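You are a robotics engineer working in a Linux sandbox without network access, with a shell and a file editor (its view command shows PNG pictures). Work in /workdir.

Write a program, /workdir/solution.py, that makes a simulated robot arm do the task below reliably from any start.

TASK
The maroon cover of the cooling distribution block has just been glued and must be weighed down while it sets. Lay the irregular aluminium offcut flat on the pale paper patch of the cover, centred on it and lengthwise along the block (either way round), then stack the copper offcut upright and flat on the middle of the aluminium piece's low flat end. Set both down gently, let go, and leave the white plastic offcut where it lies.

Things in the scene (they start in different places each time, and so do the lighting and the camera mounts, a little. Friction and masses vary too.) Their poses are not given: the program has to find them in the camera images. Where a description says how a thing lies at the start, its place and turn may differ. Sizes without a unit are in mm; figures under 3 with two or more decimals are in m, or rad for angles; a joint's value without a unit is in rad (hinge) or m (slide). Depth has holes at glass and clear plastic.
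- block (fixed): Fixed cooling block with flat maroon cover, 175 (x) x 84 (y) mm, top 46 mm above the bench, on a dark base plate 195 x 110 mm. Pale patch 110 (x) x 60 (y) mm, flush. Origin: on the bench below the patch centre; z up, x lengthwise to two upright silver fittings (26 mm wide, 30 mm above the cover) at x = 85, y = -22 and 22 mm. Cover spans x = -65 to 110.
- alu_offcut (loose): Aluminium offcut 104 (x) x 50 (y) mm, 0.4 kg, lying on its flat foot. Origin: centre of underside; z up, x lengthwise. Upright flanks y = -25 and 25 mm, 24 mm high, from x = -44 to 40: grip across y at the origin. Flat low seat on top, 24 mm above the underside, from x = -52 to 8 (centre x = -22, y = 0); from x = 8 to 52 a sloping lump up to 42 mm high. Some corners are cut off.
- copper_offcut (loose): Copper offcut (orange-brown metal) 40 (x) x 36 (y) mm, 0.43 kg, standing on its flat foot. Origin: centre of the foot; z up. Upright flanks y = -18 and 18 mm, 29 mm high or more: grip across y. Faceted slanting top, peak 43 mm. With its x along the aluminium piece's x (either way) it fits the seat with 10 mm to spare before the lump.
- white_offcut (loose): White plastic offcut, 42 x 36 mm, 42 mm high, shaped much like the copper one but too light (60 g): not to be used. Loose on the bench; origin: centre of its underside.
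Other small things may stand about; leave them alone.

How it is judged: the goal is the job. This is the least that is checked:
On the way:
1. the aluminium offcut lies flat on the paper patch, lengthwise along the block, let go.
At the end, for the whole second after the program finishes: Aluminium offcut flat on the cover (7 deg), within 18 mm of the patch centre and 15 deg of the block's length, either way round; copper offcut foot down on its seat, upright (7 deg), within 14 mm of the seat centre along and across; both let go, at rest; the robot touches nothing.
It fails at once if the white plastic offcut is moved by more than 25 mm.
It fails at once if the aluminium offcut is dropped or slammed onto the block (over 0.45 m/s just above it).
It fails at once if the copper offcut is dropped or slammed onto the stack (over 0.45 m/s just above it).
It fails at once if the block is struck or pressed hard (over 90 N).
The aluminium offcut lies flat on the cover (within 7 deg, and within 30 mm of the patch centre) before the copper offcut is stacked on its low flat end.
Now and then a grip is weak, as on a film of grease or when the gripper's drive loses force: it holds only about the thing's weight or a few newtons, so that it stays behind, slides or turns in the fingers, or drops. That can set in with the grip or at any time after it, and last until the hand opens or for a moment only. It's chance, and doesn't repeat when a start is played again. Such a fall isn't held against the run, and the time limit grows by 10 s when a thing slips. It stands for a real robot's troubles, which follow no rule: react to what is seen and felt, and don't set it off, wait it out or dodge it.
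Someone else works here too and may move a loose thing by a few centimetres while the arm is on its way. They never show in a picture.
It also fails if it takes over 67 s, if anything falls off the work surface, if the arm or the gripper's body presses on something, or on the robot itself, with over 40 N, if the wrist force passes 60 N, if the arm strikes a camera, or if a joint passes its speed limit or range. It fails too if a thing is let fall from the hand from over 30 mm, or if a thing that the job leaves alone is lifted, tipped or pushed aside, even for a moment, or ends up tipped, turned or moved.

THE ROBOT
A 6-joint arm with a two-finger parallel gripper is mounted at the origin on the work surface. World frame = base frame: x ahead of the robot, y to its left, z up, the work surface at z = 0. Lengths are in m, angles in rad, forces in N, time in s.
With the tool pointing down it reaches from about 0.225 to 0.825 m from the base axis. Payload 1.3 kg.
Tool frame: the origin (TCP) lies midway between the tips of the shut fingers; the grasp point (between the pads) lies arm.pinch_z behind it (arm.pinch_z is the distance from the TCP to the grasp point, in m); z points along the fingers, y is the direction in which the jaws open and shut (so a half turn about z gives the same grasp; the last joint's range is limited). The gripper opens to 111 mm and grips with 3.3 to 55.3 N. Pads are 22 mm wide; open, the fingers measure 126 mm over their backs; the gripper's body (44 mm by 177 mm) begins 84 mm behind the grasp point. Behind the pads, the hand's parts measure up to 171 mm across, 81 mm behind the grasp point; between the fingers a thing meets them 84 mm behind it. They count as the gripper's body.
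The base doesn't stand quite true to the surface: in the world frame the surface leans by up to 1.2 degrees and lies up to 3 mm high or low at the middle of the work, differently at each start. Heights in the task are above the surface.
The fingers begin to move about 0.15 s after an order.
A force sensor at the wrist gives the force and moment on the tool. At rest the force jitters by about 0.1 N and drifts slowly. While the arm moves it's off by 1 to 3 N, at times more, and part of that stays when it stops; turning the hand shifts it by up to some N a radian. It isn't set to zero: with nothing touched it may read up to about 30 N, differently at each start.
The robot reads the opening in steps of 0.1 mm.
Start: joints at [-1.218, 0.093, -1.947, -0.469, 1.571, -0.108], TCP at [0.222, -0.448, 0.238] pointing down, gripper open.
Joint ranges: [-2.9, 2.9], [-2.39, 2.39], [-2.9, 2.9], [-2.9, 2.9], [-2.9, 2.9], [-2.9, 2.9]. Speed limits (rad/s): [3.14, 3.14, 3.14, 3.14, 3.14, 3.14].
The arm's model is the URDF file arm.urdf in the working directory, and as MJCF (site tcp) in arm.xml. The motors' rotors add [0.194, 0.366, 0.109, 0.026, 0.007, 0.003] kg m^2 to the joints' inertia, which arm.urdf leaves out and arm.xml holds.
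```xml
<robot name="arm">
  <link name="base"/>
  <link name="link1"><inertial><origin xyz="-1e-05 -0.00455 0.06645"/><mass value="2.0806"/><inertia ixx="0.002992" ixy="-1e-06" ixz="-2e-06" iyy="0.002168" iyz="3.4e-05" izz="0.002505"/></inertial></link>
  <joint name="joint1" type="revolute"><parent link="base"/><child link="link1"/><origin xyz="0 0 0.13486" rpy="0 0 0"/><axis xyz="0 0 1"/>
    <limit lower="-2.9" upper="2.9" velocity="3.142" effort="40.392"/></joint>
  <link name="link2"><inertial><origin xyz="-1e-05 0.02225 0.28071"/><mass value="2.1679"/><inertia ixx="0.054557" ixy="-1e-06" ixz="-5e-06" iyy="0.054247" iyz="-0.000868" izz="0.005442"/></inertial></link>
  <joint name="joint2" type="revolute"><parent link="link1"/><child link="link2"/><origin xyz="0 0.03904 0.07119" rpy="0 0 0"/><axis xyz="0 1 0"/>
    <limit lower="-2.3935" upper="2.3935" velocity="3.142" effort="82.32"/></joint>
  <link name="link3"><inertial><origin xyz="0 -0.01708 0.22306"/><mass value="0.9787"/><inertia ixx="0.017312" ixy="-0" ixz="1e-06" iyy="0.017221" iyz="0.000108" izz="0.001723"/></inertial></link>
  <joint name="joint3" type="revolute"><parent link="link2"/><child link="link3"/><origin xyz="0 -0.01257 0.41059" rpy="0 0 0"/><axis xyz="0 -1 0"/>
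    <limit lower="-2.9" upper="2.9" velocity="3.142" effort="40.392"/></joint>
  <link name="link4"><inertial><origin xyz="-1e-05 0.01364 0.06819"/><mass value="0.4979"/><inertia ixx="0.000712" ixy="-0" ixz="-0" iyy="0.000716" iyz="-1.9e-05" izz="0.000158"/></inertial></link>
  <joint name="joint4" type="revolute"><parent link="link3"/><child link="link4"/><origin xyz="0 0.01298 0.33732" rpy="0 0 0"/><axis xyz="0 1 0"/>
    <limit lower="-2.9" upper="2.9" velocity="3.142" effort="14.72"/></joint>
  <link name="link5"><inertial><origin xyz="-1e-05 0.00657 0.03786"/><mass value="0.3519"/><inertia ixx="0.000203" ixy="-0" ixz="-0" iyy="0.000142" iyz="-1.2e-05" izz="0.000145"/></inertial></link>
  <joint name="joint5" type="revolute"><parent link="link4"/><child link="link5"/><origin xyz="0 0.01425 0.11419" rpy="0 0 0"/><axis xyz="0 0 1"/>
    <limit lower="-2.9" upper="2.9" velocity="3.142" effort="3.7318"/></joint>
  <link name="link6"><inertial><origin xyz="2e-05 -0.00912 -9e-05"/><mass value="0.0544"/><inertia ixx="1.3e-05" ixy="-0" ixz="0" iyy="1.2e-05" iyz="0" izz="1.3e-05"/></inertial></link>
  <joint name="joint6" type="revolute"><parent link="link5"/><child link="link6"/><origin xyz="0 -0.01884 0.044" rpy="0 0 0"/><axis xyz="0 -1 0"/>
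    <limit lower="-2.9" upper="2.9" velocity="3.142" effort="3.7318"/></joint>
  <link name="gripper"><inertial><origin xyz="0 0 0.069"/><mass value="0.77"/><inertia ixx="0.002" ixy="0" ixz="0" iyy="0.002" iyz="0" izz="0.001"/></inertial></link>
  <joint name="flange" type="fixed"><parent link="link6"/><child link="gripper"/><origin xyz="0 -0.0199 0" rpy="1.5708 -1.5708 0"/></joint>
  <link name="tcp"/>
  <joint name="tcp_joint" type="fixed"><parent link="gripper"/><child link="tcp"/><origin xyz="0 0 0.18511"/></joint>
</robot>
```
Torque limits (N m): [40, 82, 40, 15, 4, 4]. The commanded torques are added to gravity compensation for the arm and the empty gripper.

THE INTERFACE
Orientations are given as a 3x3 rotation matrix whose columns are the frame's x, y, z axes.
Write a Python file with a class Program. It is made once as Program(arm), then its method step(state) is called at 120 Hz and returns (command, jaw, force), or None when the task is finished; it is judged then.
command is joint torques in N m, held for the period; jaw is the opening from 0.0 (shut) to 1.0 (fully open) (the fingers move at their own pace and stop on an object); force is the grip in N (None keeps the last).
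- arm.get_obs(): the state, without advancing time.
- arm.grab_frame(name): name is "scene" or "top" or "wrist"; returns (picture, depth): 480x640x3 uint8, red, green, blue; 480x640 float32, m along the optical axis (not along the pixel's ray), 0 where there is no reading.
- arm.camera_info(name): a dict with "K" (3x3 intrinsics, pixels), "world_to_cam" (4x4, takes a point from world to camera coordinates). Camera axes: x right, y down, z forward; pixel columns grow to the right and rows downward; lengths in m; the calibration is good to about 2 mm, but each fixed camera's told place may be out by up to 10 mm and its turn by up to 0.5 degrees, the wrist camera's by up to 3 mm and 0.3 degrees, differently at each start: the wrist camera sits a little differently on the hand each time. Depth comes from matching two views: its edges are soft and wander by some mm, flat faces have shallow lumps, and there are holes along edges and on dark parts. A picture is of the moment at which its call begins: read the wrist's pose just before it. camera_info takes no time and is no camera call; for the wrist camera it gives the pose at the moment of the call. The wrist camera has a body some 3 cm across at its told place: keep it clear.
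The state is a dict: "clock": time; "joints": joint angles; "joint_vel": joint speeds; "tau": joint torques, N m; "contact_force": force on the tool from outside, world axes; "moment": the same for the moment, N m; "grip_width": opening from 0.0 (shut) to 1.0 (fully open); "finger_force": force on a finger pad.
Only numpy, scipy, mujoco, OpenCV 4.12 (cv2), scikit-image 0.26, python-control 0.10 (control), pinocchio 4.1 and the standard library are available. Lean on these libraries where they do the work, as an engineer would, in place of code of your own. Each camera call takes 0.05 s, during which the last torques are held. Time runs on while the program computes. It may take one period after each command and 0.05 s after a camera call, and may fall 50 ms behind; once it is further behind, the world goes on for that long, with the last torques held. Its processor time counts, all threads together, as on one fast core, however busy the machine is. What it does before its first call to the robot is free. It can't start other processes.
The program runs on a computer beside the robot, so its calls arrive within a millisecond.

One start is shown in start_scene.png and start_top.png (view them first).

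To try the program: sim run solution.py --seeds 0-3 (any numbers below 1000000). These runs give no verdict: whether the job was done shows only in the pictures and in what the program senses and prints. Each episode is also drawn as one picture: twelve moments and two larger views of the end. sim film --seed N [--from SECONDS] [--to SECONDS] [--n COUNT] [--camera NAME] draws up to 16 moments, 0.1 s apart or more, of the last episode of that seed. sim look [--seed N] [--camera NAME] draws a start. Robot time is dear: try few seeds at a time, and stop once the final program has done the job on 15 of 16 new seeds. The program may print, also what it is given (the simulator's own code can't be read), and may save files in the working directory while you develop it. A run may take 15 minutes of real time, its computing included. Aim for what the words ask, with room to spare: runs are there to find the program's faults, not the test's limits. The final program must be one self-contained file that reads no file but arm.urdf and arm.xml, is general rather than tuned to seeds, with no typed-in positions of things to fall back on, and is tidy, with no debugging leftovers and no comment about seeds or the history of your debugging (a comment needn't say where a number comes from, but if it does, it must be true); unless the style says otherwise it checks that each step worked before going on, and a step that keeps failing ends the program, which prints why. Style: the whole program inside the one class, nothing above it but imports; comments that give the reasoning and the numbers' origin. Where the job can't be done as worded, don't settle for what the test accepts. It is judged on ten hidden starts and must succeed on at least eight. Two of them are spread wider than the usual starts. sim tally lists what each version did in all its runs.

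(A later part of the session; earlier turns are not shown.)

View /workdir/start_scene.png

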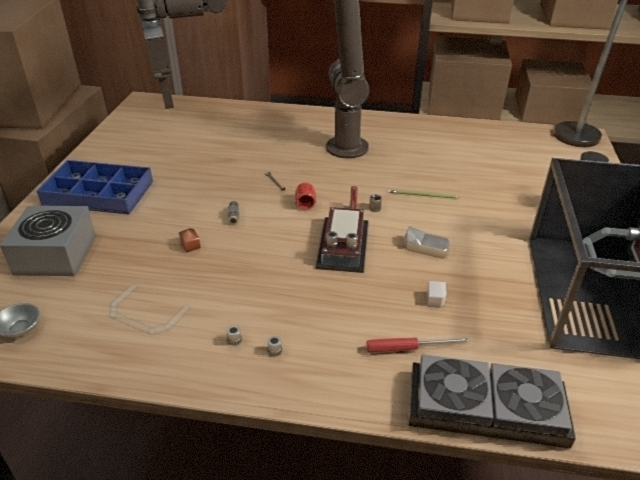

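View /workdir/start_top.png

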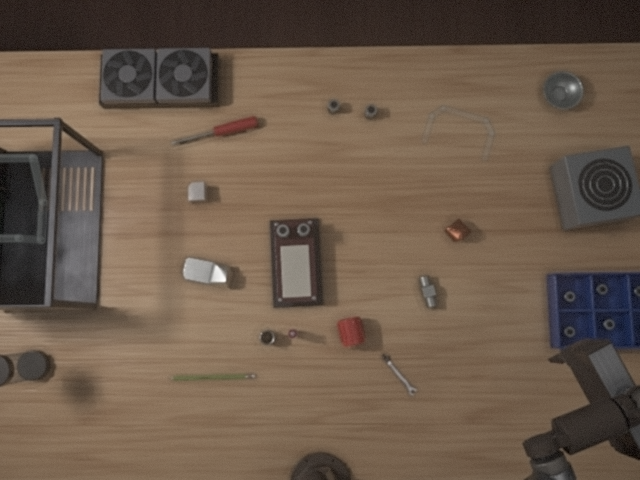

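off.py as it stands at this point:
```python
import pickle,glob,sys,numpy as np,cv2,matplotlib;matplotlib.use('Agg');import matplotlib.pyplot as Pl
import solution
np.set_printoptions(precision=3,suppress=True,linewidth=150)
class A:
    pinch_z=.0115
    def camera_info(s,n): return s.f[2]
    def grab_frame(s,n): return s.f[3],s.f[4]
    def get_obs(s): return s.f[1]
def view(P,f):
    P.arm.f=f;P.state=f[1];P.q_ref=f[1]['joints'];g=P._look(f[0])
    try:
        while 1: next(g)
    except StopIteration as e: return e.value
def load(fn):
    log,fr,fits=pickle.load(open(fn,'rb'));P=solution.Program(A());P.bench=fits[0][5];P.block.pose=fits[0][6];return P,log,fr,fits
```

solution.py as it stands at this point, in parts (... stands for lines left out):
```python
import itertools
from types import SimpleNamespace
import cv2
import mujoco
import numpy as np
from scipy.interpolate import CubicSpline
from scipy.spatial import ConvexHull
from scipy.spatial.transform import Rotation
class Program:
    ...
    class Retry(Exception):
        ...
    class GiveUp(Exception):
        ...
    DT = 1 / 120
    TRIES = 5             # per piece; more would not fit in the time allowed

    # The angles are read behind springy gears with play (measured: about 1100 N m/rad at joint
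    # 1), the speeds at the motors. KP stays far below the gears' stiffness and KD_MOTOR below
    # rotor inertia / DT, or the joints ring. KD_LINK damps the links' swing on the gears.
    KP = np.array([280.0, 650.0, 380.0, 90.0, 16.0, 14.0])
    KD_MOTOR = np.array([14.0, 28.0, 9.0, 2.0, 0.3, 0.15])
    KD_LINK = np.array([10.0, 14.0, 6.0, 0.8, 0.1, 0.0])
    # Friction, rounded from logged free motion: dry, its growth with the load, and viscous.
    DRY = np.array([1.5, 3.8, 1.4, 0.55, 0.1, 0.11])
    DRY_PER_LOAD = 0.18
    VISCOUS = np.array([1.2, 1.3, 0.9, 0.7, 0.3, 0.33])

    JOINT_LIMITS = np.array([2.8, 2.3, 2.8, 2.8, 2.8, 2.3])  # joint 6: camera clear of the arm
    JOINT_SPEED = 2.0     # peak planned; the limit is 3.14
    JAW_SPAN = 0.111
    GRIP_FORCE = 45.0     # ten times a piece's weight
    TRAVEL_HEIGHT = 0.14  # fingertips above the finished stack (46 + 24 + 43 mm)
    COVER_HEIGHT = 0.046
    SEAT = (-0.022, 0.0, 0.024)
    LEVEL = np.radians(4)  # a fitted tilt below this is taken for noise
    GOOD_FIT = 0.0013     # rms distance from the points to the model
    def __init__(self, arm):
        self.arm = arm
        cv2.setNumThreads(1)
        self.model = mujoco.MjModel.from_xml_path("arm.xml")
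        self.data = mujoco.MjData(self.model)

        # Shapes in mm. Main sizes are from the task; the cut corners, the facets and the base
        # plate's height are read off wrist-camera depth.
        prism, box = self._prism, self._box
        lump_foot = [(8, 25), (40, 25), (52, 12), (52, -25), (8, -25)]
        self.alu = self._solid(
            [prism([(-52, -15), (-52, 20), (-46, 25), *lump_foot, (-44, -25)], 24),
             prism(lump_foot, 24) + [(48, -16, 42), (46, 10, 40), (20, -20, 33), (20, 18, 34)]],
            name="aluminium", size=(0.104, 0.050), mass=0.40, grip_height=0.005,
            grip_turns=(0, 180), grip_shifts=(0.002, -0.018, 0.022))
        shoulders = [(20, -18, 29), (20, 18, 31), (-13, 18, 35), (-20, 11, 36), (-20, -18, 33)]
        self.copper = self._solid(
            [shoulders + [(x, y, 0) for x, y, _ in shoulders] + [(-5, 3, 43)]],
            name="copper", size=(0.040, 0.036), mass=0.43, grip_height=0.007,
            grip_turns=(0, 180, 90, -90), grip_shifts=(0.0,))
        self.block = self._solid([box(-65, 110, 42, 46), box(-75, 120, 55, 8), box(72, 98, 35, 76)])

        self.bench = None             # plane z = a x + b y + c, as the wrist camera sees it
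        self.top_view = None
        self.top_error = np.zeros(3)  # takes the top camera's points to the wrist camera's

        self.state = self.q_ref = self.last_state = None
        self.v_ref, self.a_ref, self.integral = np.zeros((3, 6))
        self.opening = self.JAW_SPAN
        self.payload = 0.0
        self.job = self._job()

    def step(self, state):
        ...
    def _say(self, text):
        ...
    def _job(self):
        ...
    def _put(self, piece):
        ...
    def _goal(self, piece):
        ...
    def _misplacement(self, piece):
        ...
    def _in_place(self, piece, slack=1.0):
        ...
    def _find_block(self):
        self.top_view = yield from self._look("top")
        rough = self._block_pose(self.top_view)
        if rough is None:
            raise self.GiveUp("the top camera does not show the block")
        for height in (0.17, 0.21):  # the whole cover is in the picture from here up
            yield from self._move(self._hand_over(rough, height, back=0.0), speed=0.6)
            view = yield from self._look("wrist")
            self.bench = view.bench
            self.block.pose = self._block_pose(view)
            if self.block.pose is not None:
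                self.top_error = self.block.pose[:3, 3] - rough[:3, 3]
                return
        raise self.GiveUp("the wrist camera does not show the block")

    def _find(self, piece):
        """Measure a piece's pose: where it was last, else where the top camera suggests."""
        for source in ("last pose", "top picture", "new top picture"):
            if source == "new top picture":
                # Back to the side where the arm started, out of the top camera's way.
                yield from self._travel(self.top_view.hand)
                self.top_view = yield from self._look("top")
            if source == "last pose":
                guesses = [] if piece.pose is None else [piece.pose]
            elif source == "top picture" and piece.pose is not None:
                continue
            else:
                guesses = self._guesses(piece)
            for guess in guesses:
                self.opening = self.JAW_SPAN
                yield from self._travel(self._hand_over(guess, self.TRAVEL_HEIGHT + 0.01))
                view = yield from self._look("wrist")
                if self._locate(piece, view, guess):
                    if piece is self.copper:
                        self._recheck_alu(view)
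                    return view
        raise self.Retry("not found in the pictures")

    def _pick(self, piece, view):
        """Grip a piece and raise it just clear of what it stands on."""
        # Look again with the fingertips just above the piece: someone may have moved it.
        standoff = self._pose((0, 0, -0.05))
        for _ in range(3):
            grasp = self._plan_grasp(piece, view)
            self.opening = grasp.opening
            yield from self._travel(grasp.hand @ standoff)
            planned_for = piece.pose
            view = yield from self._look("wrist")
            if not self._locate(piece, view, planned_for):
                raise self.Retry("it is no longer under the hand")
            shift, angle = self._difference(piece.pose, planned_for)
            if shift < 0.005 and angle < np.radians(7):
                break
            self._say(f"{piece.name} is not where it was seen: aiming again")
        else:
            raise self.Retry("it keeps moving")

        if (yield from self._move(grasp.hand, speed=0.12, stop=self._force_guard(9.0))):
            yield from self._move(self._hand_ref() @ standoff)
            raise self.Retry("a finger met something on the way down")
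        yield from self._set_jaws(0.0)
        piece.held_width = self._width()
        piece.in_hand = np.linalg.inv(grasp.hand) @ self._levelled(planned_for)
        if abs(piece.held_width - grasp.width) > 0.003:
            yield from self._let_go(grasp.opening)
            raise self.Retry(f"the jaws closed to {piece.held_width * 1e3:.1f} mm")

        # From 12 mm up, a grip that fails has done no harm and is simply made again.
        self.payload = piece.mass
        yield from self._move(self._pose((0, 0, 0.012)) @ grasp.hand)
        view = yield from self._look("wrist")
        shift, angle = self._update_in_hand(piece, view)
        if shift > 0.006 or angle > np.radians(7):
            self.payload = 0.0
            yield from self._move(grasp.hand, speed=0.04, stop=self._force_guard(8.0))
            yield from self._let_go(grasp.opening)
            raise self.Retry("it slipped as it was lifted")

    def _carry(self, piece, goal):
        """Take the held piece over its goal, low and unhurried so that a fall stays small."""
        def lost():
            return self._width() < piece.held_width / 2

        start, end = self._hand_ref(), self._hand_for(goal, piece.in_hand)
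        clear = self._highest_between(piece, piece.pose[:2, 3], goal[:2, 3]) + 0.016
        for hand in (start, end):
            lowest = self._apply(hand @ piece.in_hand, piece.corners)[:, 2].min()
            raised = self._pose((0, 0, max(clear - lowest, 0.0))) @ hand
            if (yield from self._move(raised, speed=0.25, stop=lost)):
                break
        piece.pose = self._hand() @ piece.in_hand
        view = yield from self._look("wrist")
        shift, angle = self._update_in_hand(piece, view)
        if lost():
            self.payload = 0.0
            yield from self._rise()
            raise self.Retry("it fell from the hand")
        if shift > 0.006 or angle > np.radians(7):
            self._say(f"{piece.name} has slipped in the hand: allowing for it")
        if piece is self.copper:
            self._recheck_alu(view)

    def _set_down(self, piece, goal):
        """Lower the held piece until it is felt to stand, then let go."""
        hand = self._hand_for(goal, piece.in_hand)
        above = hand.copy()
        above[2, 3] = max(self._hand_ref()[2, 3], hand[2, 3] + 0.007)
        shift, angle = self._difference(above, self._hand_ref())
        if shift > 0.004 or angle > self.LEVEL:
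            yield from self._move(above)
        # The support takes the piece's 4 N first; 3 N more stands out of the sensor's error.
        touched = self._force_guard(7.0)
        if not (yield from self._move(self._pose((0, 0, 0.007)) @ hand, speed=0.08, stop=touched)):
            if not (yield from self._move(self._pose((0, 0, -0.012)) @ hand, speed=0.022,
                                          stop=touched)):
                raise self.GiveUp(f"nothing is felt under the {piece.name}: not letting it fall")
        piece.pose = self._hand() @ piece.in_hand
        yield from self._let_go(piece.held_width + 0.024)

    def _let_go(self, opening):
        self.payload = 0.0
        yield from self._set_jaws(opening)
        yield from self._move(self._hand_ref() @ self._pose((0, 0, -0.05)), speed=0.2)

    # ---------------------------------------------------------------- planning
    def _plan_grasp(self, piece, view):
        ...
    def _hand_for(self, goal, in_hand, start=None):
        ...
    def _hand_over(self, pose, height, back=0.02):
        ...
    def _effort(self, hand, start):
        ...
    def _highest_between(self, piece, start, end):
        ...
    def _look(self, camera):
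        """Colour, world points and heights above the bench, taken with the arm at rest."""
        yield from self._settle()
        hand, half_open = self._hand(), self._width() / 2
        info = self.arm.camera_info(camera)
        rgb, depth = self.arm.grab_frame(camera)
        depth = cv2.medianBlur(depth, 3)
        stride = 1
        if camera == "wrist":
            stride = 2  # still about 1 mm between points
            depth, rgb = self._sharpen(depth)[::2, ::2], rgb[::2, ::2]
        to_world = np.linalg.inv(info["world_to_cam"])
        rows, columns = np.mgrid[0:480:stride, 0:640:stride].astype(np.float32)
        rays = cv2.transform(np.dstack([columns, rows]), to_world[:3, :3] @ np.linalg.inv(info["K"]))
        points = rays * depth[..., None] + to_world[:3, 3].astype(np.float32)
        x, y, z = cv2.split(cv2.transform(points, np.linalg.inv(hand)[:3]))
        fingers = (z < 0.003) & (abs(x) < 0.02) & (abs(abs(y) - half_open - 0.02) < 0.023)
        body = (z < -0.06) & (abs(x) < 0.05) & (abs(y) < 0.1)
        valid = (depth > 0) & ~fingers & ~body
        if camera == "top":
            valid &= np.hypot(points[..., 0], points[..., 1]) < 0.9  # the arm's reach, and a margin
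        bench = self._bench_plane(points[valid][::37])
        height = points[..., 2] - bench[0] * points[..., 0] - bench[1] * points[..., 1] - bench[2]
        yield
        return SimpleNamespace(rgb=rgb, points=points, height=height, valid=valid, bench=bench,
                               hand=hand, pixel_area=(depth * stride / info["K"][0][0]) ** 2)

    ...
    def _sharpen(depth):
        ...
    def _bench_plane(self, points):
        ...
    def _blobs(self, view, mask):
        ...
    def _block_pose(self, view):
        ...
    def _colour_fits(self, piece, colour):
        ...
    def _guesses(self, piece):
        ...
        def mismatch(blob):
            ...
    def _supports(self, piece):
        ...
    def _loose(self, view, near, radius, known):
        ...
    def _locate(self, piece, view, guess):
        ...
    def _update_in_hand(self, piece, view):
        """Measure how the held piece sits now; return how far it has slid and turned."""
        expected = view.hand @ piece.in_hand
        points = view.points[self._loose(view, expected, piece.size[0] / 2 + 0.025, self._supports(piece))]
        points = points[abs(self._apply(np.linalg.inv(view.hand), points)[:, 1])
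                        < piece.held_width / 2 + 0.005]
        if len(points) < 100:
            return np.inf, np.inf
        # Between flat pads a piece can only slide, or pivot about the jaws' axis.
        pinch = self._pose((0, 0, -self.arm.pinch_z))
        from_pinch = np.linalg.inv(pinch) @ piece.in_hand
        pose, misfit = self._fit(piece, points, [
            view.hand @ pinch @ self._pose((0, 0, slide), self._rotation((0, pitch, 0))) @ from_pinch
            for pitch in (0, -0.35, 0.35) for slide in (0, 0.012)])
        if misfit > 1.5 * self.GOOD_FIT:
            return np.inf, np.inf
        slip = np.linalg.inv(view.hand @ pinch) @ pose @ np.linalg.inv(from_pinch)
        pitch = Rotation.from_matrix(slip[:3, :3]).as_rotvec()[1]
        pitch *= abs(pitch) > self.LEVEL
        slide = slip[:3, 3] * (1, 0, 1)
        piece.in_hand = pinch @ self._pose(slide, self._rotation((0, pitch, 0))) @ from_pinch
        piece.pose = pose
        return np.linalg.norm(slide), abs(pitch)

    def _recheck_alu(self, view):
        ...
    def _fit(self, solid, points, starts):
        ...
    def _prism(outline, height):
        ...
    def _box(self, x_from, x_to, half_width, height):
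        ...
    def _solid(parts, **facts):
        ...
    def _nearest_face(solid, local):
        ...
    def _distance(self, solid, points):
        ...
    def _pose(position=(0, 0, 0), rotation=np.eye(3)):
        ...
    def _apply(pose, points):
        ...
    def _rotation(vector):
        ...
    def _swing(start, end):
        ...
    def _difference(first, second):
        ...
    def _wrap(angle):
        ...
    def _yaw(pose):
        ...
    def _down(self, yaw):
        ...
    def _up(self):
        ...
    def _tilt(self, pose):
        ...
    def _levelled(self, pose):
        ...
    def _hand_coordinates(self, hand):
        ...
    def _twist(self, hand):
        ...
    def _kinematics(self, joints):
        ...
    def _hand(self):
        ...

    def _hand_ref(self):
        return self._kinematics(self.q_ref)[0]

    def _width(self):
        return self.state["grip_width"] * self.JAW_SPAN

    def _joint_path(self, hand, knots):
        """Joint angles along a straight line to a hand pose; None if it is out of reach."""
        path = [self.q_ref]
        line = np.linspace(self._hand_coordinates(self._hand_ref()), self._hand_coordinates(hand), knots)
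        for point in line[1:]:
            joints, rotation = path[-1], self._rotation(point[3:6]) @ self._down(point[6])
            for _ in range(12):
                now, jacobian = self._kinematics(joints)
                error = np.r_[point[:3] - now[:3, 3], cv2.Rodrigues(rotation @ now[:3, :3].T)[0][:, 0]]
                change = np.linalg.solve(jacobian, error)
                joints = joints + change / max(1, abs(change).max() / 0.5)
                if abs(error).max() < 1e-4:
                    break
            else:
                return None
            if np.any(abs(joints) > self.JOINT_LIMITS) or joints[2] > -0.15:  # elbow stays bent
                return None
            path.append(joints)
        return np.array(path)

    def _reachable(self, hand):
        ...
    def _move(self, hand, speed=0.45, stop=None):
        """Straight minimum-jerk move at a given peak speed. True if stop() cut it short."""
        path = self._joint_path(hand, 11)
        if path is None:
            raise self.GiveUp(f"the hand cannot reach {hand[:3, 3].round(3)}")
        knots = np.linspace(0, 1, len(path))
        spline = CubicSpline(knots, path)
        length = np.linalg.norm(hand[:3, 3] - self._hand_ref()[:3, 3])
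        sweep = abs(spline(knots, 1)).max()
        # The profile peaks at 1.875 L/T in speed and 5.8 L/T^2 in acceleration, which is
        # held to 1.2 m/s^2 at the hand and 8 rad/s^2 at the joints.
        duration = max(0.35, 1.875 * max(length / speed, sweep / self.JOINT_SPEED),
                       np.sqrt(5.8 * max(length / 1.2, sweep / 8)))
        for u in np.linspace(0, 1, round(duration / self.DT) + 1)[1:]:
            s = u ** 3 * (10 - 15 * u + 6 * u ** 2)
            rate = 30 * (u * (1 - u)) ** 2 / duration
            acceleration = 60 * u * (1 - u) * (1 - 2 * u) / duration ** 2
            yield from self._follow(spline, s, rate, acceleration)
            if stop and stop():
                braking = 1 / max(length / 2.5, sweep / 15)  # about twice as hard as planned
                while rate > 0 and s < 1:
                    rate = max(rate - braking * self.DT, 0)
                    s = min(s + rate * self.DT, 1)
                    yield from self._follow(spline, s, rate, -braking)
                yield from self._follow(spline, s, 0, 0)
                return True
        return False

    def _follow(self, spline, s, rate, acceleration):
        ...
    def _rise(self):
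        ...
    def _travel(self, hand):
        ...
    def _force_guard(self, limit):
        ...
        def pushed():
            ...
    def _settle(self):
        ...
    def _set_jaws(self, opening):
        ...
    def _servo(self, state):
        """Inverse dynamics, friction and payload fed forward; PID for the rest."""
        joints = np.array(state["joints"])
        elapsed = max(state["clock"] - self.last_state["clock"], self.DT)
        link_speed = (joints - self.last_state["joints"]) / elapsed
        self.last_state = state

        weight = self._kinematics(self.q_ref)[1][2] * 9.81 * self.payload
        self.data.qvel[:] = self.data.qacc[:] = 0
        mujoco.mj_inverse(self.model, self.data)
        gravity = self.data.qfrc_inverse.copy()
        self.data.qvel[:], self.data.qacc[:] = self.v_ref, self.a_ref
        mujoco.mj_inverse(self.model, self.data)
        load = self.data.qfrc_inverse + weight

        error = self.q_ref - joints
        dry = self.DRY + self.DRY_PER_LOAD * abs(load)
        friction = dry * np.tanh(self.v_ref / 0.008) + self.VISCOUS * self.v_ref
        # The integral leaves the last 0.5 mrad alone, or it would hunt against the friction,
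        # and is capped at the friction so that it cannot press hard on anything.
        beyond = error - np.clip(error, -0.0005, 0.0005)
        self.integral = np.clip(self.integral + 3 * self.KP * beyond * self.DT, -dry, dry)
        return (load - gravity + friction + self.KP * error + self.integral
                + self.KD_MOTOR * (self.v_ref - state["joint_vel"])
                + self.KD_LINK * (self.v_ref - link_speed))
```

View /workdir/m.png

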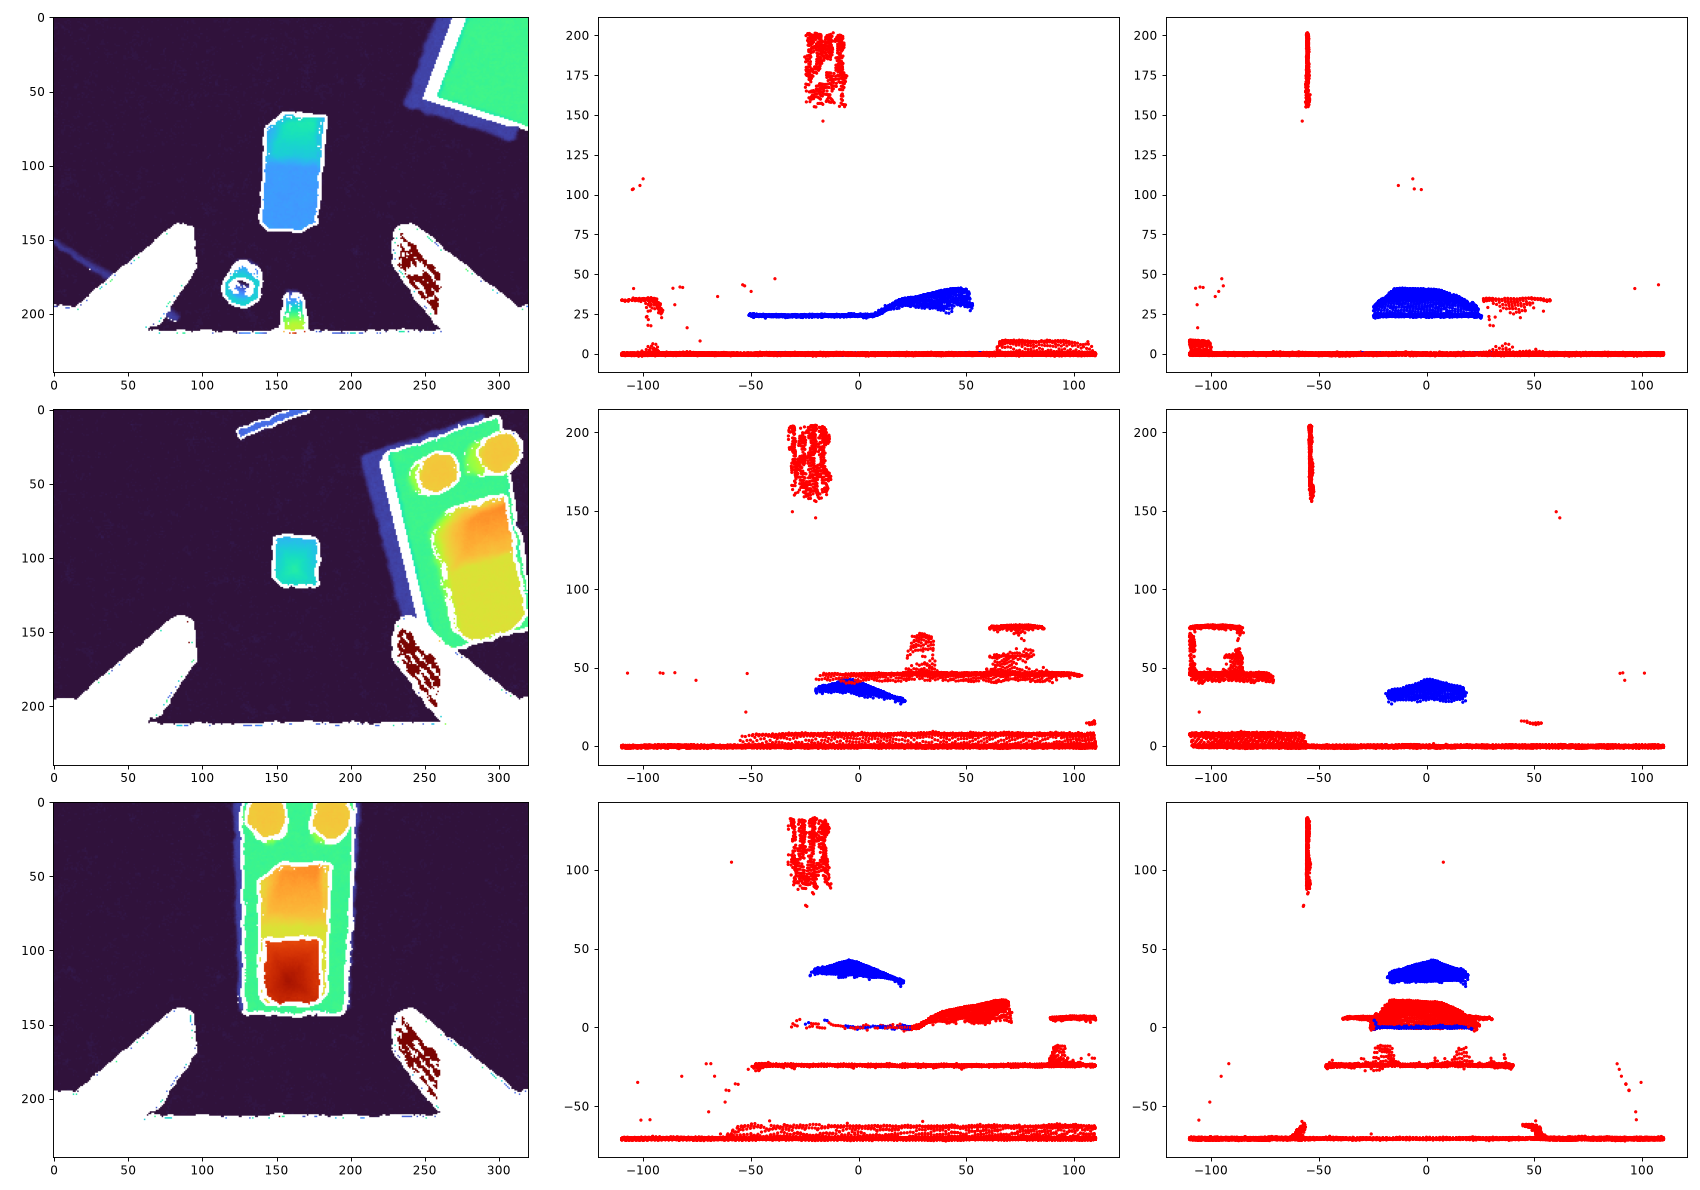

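```bash
cd /workdir; cat > t2.py <<'E'
from off import *
from scipy.optimize import least_squares
import glob
sets=[]
for fn in sorted(glob.glob('data/r_*')):
    P,log,fr,fits=load(fn)
    for t,n,pts,p,m,b,_ in fits:
        if n=='copper' and len(pts)<2300 and m<.0007 and P._tilt(p)<.1:
            P.LEVEL=.1; sets.append(P._apply(np.linalg.inv(P._levelled(p)),pts[::3])*1e3)
def model(x):
    sh=[(20,-18,x[0]),(20,18,x[1]),(-13,18,x[2]),(-20,11,x[3]),(-20,-18,x[4])]
    return P._solid([sh+[(a,b,0) for a,b,_ in sh]+[tuple(x[5:7])+(43,)]])
def res(x):
    s=model(x);r=[]
    for i,q in enumerate(sets):
        a=x[7+4*i:11+4*i];s.pose=P._pose(a[:3]/1e3,P._rotation((0,0,a[3]/30)));r.append(P._distance(s,q/1e3)*1e3)
    return np.concatenate(r)
r=least_squares(res,np.r_[29,31,35,36,33,-5,3,np.full(4*len(sets),1.)],diff_step=1e-2,loss='soft_l1',max_nfev=40);print(r.x[:19],np.std(r.fun))
f,a=Pl.subplots(3,3,figsize=(20,14))
frs=[fr[1]]+[('wrist',d['st'])+d['wrist'] for d in (pickle.load(open(x,'rb')) for x in sorted(glob.glob('data/p_*')))]
for i,F in enumerate(frs):
    n,st,ci,im,z=F;z=P._sharpen(cv2.medianBlur(z,3));K=ci['K'];T=np.linalg.inv(ci['world_to_cam']@P._kinematics(st['joints'])[0]);v,u=np.mgrid[:480,:640];print(T[:3,3]*1e3)
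    Q=(np.stack([(u-K[0,2])/K[0,0]*z,(v-K[1,2])/K[1,1]*z,z],-1)@T[:3,:3].T+T[:3,3])[z>0]*1e3;Q=Q[(Q[:,2]<5)&(Q[:,2]>-50)]
    a[i,0].scatter(abs(Q[:,1]),Q[:,0],c=Q[:,1]>0,s=1,cmap='bwr');a[i,1].scatter(abs(Q[:,1]),Q[:,2],c=Q[:,1]>0,s=1,cmap='bwr');a[i,2].scatter(Q[:,0],Q[:,2],c=Q[:,1]>0,s=1,cmap='bwr')
    for x in a[i]:x.grid()
Pl.tight_layout();Pl.savefig('m.png',dpi=80)
E
python3 t2.py
```

View /workdir/m.png

```text
[29.485 29.126 35.258 37.129 35.326 -4.435  1.78   0.441  0.844 -0.317 -0.554 -0.306  0.906 -0.114 -0.272  0.495  0.754 -0.341 -0.43 ] 0.42563229994804336
[  66.665   -5.842 -165.452]
[  67.021   -5.98  -168.631]
[  66.96    -5.831 -168.602]
```

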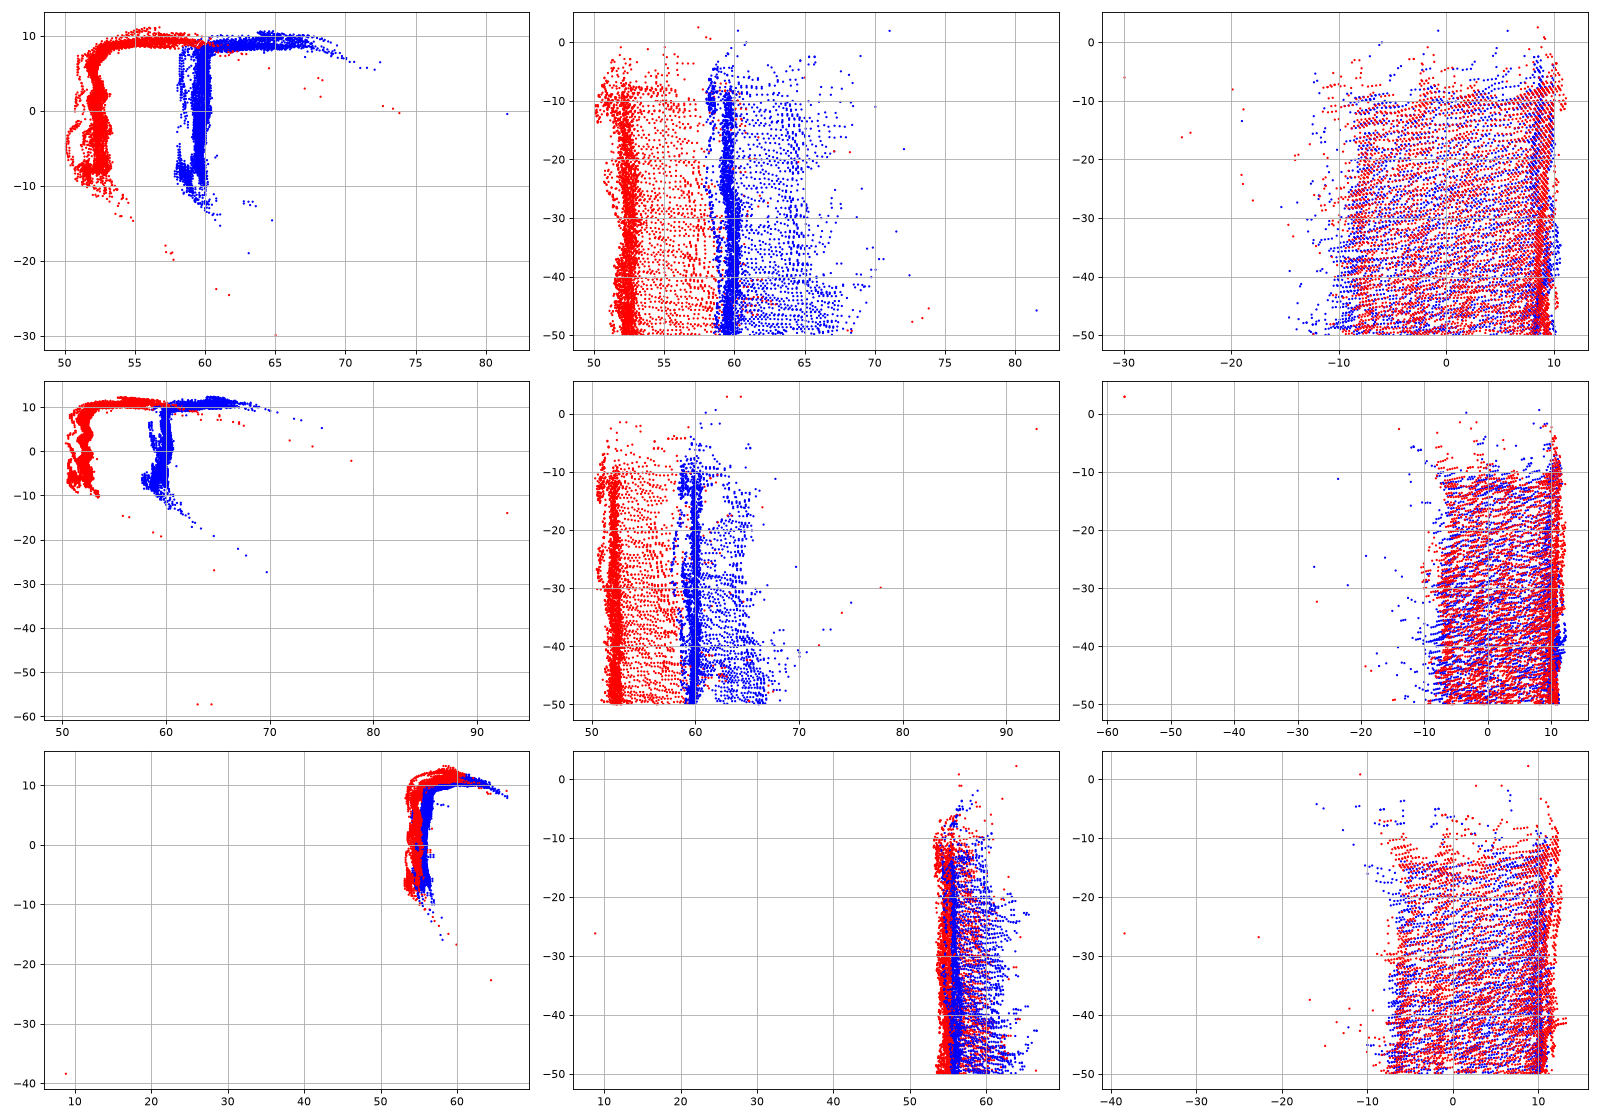

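```bash
cd /workdir; cat > ed.py <<'E'
def edit(*pairs):
    s=open('solution.py').read()
    for a,b in pairs:
        assert s.count(a)==1,(s.count(a),a)
        s=s.replace(a,b)
    open('solution.py','w').write(s)
def between(a,b):
    s=open('solution.py').read();i=s.index(a);return s[i:s.index(b,i)]
E
cat > e1.py <<'E'
from ed import *
edit(
("[(20, -18, 29), (20, 18, 31), (-13, 18, 35), (-20, 11, 36), (-20, -18, 33)]","[(20, -18, 29.5), (20, 18, 29), (-13, 18, 35), (-20, 11, 37), (-20, -18, 35)]"),
("[(-5, 3, 43)]","[(-4.5, 2, 43)]"),
("grip_shifts=(0.002, -0.018, 0.022)","grip_shifts=(0.004, -0.016, 0.024)"),
("""wrist camera's

""","""wrist camera's
        self.wrist_error = 0.0        # of the wrist camera's told place, along the jaws

"""),
("""        points = rays * depth[..., None] + to_world[:3, 3].astype(np.float32)
""","""        eye = to_world[:3, 3] - (camera == "wrist") * self.wrist_error * hand[:3, 1]
        points = rays * depth[..., None] + eye.astype(np.float32)
"""),
("""        valid = (depth > 0) & ~fingers & ~body
""","""        own = cv2.dilate((fingers | body).astype(np.uint8), np.ones((5, 5), np.uint8))
        valid = (depth > 0) & (own == 0)
        pads = y[(depth > 0) & (abs(x) < 0.005) & (z < -0.012) & (z > -0.045)]
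"""),
("hand=hand, pixel_area=","hand=hand, pads=pads,\n                               pixel_area="),
("""            view = yield from self._look("wrist")
            self.bench = view.bench
""","""            yield from self._centre_wrist_camera()
            view = yield from self._look("wrist")
            self.bench = view.bench
"""),
("""    def _find(self, piece):
""",'''    def _centre_wrist_camera(self):
        """The open pads are symmetric about the TCP, so any offset seen is the camera's error."""
        pads = (yield from self._look("wrist")).pads
        left, right = pads[pads > 0], pads[pads < 0]
        if min(len(left), len(right)) > 30:
            self.wrist_error += np.clip((np.median(left) + np.median(right)) / 2, -0.006, 0.006)

    def _find(self, piece):
'''),
("""        def lost():
            return self._width() < piece.held_width / 2

""",""),
("speed=0.25, stop=lost)","speed=0.25, stop=self._jaws_empty)"),
("""        piece.pose = self._hand() @ piece.in_hand
        view = yield from self._look("wrist")
        shift, angle = self._update_in_hand(piece, view)
        if lost():
""",'''        view = yield from self._check_grip(piece)
        if piece is self.copper:
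            self._recheck_alu(view)

    def _check_grip(self, piece):
        """Make sure that the piece is still held, and see how it sits."""
        piece.pose = self._hand() @ piece.in_hand
        view = yield from self._look("wrist")
        shift, angle = self._update_in_hand(piece, view)
        if self._jaws_empty():
'''),
("""allowing for it")
        if piece is self.copper:
            self._recheck_alu(view)
""","""allowing for it")
        return view
"""),
(between("        hand = self._hand_for(goal, piece.in_hand)\n        above","    def _let_go"),'''        for _ in range(3):
            hand = self._hand_for(goal, piece.in_hand)
            near, beyond = (self._pose((0, 0, gap)) @ hand for gap in (0.007, -0.012))
            above = hand.copy()
            above[2, 3] = max(self._hand_ref()[2, 3], near[2, 3])
            shift, angle = self._difference(above, self._hand_ref())
            if shift > 0.004 or angle > self.LEVEL:
                yield from self._move(above)
            # The support takes the piece's 4 N first; 3 N more stands out of the sensor's error.
            guard = self._force_guard(7.0)
            touched = ((yield from self._move(near, speed=0.08, stop=guard))
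                       or (yield from self._move(beyond, speed=0.022, stop=guard)))
            self.q_ref = np.array(self.state["joints"])  # stop pressing
            self.integral[:] = 0
            piece.pose = self._hand() @ piece.in_hand
            # A touch too early, or none, means that the piece has slipped on the way down.
            if not touched or self._hand()[2, 3] - hand[2, 3] > 0.005:
                yield from self._check_grip(piece)
            if touched and self._tilt(piece.pose) < np.radians(10):
                yield from self._let_go(piece.held_width + 0.024)
                return
            yield from self._move(self._pose((0, 0, 0.008)) @ self._hand_ref())
        raise self.GiveUp(f"the {piece.name} offcut does not come to stand: not letting it fall")

'''),
("for pitch in (0, -0.35, 0.35) for slide","for pitch in (0, -0.4, 0.4, -0.8, 0.8) for slide"),
("""    def _joint_path(""",'''    def _jaws_empty(self):
        return self._width() < 0.02  # both pieces are thicker than this every way

    def _joint_path('''),
("""        knots = np.linspace(0, 1, len(path))
""","""        self.integral[:] = 0  # what built up against stiction would now overshoot
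        knots = np.linspace(0, 1, len(path))
"""),
("""        # The integral leaves the last 0.5 mrad alone, or it would hunt against the friction,
        # and is capped at the friction so that it cannot press hard on anything.
        beyond = error - np.clip(error, -0.0005, 0.0005)
""","""        # The integral is capped at the friction so that it cannot press hard on anything.
        beyond = error - np.clip(error, -self.DEADBAND, self.DEADBAND)
"""),
("""    # Friction, rounded""","""    # The integral ignores small errors, or it hunts: most where gravity leaves the play open.
    DEADBAND = np.array([2.0, 0.5, 0.5, 0.5, 3.0, 3.0]) / 1000
    # Friction, rounded"""),
)
E
python3 e1.py; cat solution.py tail.py > dbg.py; sim run dbg.py --seeds 2-5
```

```text
seed 2: ran (26.75 s, 0.11 s of it while the program computed)
  peaks (forces smoothed over 0.04 s; joint_speed as a share of its limit): {'wrist_N': 5.57, 'joint_speed': 0.65}; upsets: ['alu_offcut was moved 19 mm at 1.5 s']
  printed:
      3.9 s     _locate alu n=2691 h=4 xy=[ 468.1 -160.4] z=-0.9 yaw=-43.6 tilt=0.3 rms=0.54
      5.1 s     _locate alu n=5182 h=4 xy=[ 467.9 -160.8] z=-0.9 yaw=-42.1 tilt=0.3 rms=0.44
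      7.0 s     _update_ alu n=7382 h=10 xy=[ 467.9 -158.8] z=10.1 yaw=-42.5 tilt=0.5 rms=0.42
      7.0 s        slip 0.6 mm 0.0 w=49.7 ff=44.8
      9.3 s     _update_ alu n=7449 h=10 xy=[609.7   6.8] z=70.2 yaw=-17.7 tilt=0.3 rms=0.40
      9.3 s        slip 0.1 mm 0.0 w=49.7 ff=44.8
     13.0 s     _locate alu n=3719 h=4 xy=[612.7   6.3] z=46.0 yaw=-19.3 tilt=0.2 rms=0.52
     13.0 s  aluminium in place: 3.2 mm off centre, turned 0.6 deg, tilted 0.2 deg
     14.3 s     _locate cop n=823 h=4 xy=[623.2 307.5] z=1.2 yaw=103.1 tilt=2.0 rms=0.52
     16.7 s     _locate cop n=1687 h=4 xy=[626.8 305.3] z=1.0 yaw=100.3 tilt=0.7 rms=0.40
     18.5 s     _update_ cop n=2482 h=10 xy=[622.3 303. ] z=8.8 yaw=102.8 tilt=1.1 rms=0.35
     18.5 s        slip 4.6 mm 0.0 w=35.8 ff=45.0
     21.5 s     _update_ cop n=2526 h=10 xy=[592.   15.1] z=103.2 yaw=-20.0 tilt=0.8 rms=0.41
     21.5 s        slip 0.1 mm 0.0 w=35.8 ff=45.0
     21.5 s     _recheck alu n=3291 h=1 xy=[612.8   6.8] z=46.0 yaw=-19.5 tilt=0.3 rms=0.54
     25.3 s     _locate cop n=1481 h=4 xy=[595.6  16. ] z=69.7 yaw=-18.8 tilt=0.9 rms=0.41
     25.3 s     _recheck alu n=2027 h=1 xy=[612.4   6.2] z=46.1 yaw=-18.9 tilt=0.4 rms=0.61
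     25.3 s  copper in place: 4.8 mm off centre, turned 0.1 deg, tilted 0.9 deg
     25.3 s  done: both offcuts are in place
    /workdir/data/r_217665694.pkl
seed 3: ran (26.22 s, 0.16 s of it while the program computed)
  peaks (forces smoothed over 0.04 s; joint_speed as a share of its limit): {'wrist_N': 4.47, 'joint_speed': 0.65}; upsets: ['alu_offcut was moved 25 mm at 2.1 s']
  printed:
      3.9 s     _locate alu n=2885 h=4 xy=[667.2 207.8] z=-0.1 yaw=88.9 tilt=0.5 rms=0.54
      5.1 s     _locate alu n=5187 h=4 xy=[667.  208.1] z=-0.1 yaw=88.2 tilt=0.3 rms=0.43
      6.9 s     _update_ alu n=7314 h=10 xy=[666.2 207. ] z=9.3 yaw=88.7 tilt=0.6 rms=0.37
      6.9 s        slip 1.6 mm 0.0 w=49.7 ff=45.0
      9.5 s     _update_ alu n=7332 h=10 xy=[487.1  35.8] z=95.8 yaw=4.2 tilt=0.4 rms=0.41
      9.5 s        slip 0.2 mm 0.0 w=49.7 ff=45.0
     13.3 s     _locate alu n=3714 h=4 xy=[486.7  36.5] z=45.9 yaw=3.4 tilt=0.2 rms=0.53
     13.3 s  aluminium in place: 0.9 mm off centre, turned 0.4 deg, tilted 0.2 deg
     14.5 s     _locate cop n=817 h=4 xy=[463.2 290. ] z=-0.3 yaw=-61.6 tilt=1.4 rms=0.58
     16.9 s     _locate cop n=1516 h=4 xy=[463.9 289.7] z=-0.5 yaw=-61.8 tilt=1.3 rms=0.41
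     18.7 s     _update_ cop n=2328 h=10 xy=[464.6 289.1] z=11.0 yaw=-63.4 tilt=1.6 rms=0.36
     18.7 s        slip 0.8 mm 0.0 w=35.8 ff=45.0
     21.4 s     _update_ cop n=2345 h=10 xy=[464.5  35.5] z=104.2 yaw=-178.6 tilt=1.1 rms=0.42
     21.4 s        slip 0.1 mm 0.0 w=35.8 ff=45.0
     21.4 s     _recheck alu n=3278 h=1 xy=[486.7  36.7] z=46.0 yaw=3.0 tilt=0.3 rms=0.52
     24.8 s     _locate cop n=1348 h=4 xy=[463.9  35.1] z=69.8 yaw=-178.0 tilt=2.6 rms=0.45
     24.8 s     _recheck alu n=2102 h=1 xy=[486.7  36.5] z=46.1 yaw=3.0 tilt=0.8 rms=0.72
     24.8 s  copper in place: 0.8 mm off centre, turned 1.0 deg, tilted 2.6 deg
     24.8 s  done: both offcuts are in place
    /workdir/data/r_217663972.pkl
seed 4: ran (28.51 s, 0.11 s of it while the program computed)
  peaks (forces smoothed over 0.04 s; joint_speed as a share of its limit): {'wrist_N': 5.07, 'joint_speed': 0.64}
  printed:
      4.0 s     _locate alu n=2728 h=4 xy=[ 497.8 -253.5] z=-0.0 yaw=-123.0 tilt=0.3 rms=0.61
      7.7 s     _locate alu n=5529 h=4 xy=[ 498.2 -252.7] z=0.2 yaw=-123.0 tilt=0.1 rms=0.40
      9.4 s     _update_ alu n=7230 h=10 xy=[ 497.  -253.2] z=10.7 yaw=-123.5 tilt=0.2 rms=0.36
      9.4 s        slip 2.2 mm 0.0 w=49.7 ff=45.0
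     12.0 s     _update_ alu n=7202 h=10 xy=[556.7 -33.4] z=81.8 yaw=160.6 tilt=0.3 rms=0.32
     12.0 s        slip 0.0 mm 0.0 w=49.7 ff=45.0
     15.8 s     _locate alu n=3776 h=4 xy=[559.6 -33.7] z=46.2 yaw=160.7 tilt=0.1 rms=0.43
     15.8 s  aluminium in place: 3.2 mm off centre, turned 0.2 deg, tilted 0.1 deg
     17.3 s     _locate cop n=845 h=4 xy=[490.1 310.1] z=0.1 yaw=68.4 tilt=0.9 rms=0.55
     18.4 s     _locate cop n=1691 h=4 xy=[490.  309.9] z=0.4 yaw=70.7 tilt=0.7 rms=0.39
     20.1 s     _update_ cop n=2391 h=10 xy=[488.3 310.9] z=5.6 yaw=69.2 tilt=1.6 rms=0.32
     20.1 s        slip 5.3 mm 0.0 w=35.8 ff=45.0
     23.7 s     _update_ cop n=2460 h=10 xy=[581.7 -39.6] z=105.2 yaw=-18.8 tilt=2.4 rms=0.34
     23.7 s        slip 0.2 mm 0.0 w=35.8 ff=45.0
     23.7 s     _recheck alu n=1099 h=1 xy=[559.4 -33.7] z=46.2 yaw=160.6 tilt=0.3 rms=0.58
     27.1 s     _locate cop n=1456 h=4 xy=[584.8 -40.5] z=70.1 yaw=-20.5 tilt=0.8 rms=0.39
     27.1 s     _recheck alu n=1521 h=1 xy=[559.6 -33.5] z=47.1 yaw=161.3 tilt=1.3 rms=0.62
     27.1 s  copper in place: 4.7 mm off centre, turned 1.7 deg, tilted 0.8 deg
     27.1 s  done: both offcuts are in place
    /workdir/data/r_217666253.pkl
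seed 5: ran (30.28 s, 0.12 s of it while the program computed)
  peaks (forces smoothed over 0.04 s; joint_speed as a share of its limit): {'wrist_N': 5.12, 'joint_speed': 0.48}
  printed:
      4.7 s     _locate alu n=2433 h=4 xy=[ 582.9 -334.1] z=-1.0 yaw=33.0 tilt=0.2 rms=0.52
      6.2 s     _locate alu n=5120 h=4 xy=[ 582.6 -333.1] z=-1.4 yaw=30.8 tilt=0.2 rms=0.45
      7.9 s     _update_ alu n=6235 h=10 xy=[ 580.6 -332.6] z=7.3 yaw=32.7 tilt=0.5 rms=0.39
      7.9 s        slip 3.0 mm 0.0 w=49.7 ff=44.8
     11.9 s     _update_ alu n=6320 h=10 xy=[544.8 100.4] z=90.5 yaw=-9.8 tilt=0.5 rms=0.41
     11.9 s        slip 0.2 mm 0.0 w=49.7 ff=44.8
     16.1 s     _locate alu n=3665 h=4 xy=[548.4 100.2] z=45.7 yaw=-10.3 tilt=0.1 rms=0.51
     16.1 s  aluminium in place: 3.1 mm off centre, turned 0.3 deg, tilted 0.1 deg
     18.3 s     _locate cop n=769 h=4 xy=[ 427.7 -282.8] z=-0.9 yaw=-20.5 tilt=0.8 rms=0.46
     19.4 s     _locate cop n=1682 h=4 xy=[ 427.9 -282.5] z=-1.3 yaw=-20.6 tilt=0.6 rms=0.41
     21.1 s     _update_ cop n=2515 h=10 xy=[ 427.6 -281.8] z=10.0 yaw=-21.0 tilt=0.6 rms=0.32
     21.1 s        slip 1.3 mm 0.0 w=35.8 ff=44.8
     25.0 s     _update_ cop n=2541 h=10 xy=[527.7 103.4] z=105.4 yaw=-10.6 tilt=0.5 rms=0.37
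     25.0 s        slip 0.1 mm 0.0 w=35.8 ff=44.8
     25.0 s     _recheck alu n=3168 h=1 xy=[548.4 101.1] z=45.7 yaw=-11.7 tilt=0.4 rms=0.54
     28.9 s     _locate cop n=1469 h=4 xy=[531.3 104.1] z=69.3 yaw=-10.7 tilt=0.9 rms=0.42
     28.9 s     _recheck alu n=1770 h=1 xy=[547.5 100.5] z=46.2 yaw=-10.2 tilt=1.4 rms=0.62
     28.9 s  copper in place: 4.8 mm off centre, turned 0.5 deg, tilted 0.9 deg
     28.9 s  done: both offcuts are in place
    /workdir/data/r_217668491.pkl
seed 2 drawn, picture: /workdir/pics/film_8_2.png
seed 3 drawn, picture: /workdir/pics/film_8_3.png
seed 4 drawn, picture: /workdir/pics/film_8_4.png
seed 5 drawn, picture: /workdir/pics/film_8_5.png
4 run
```

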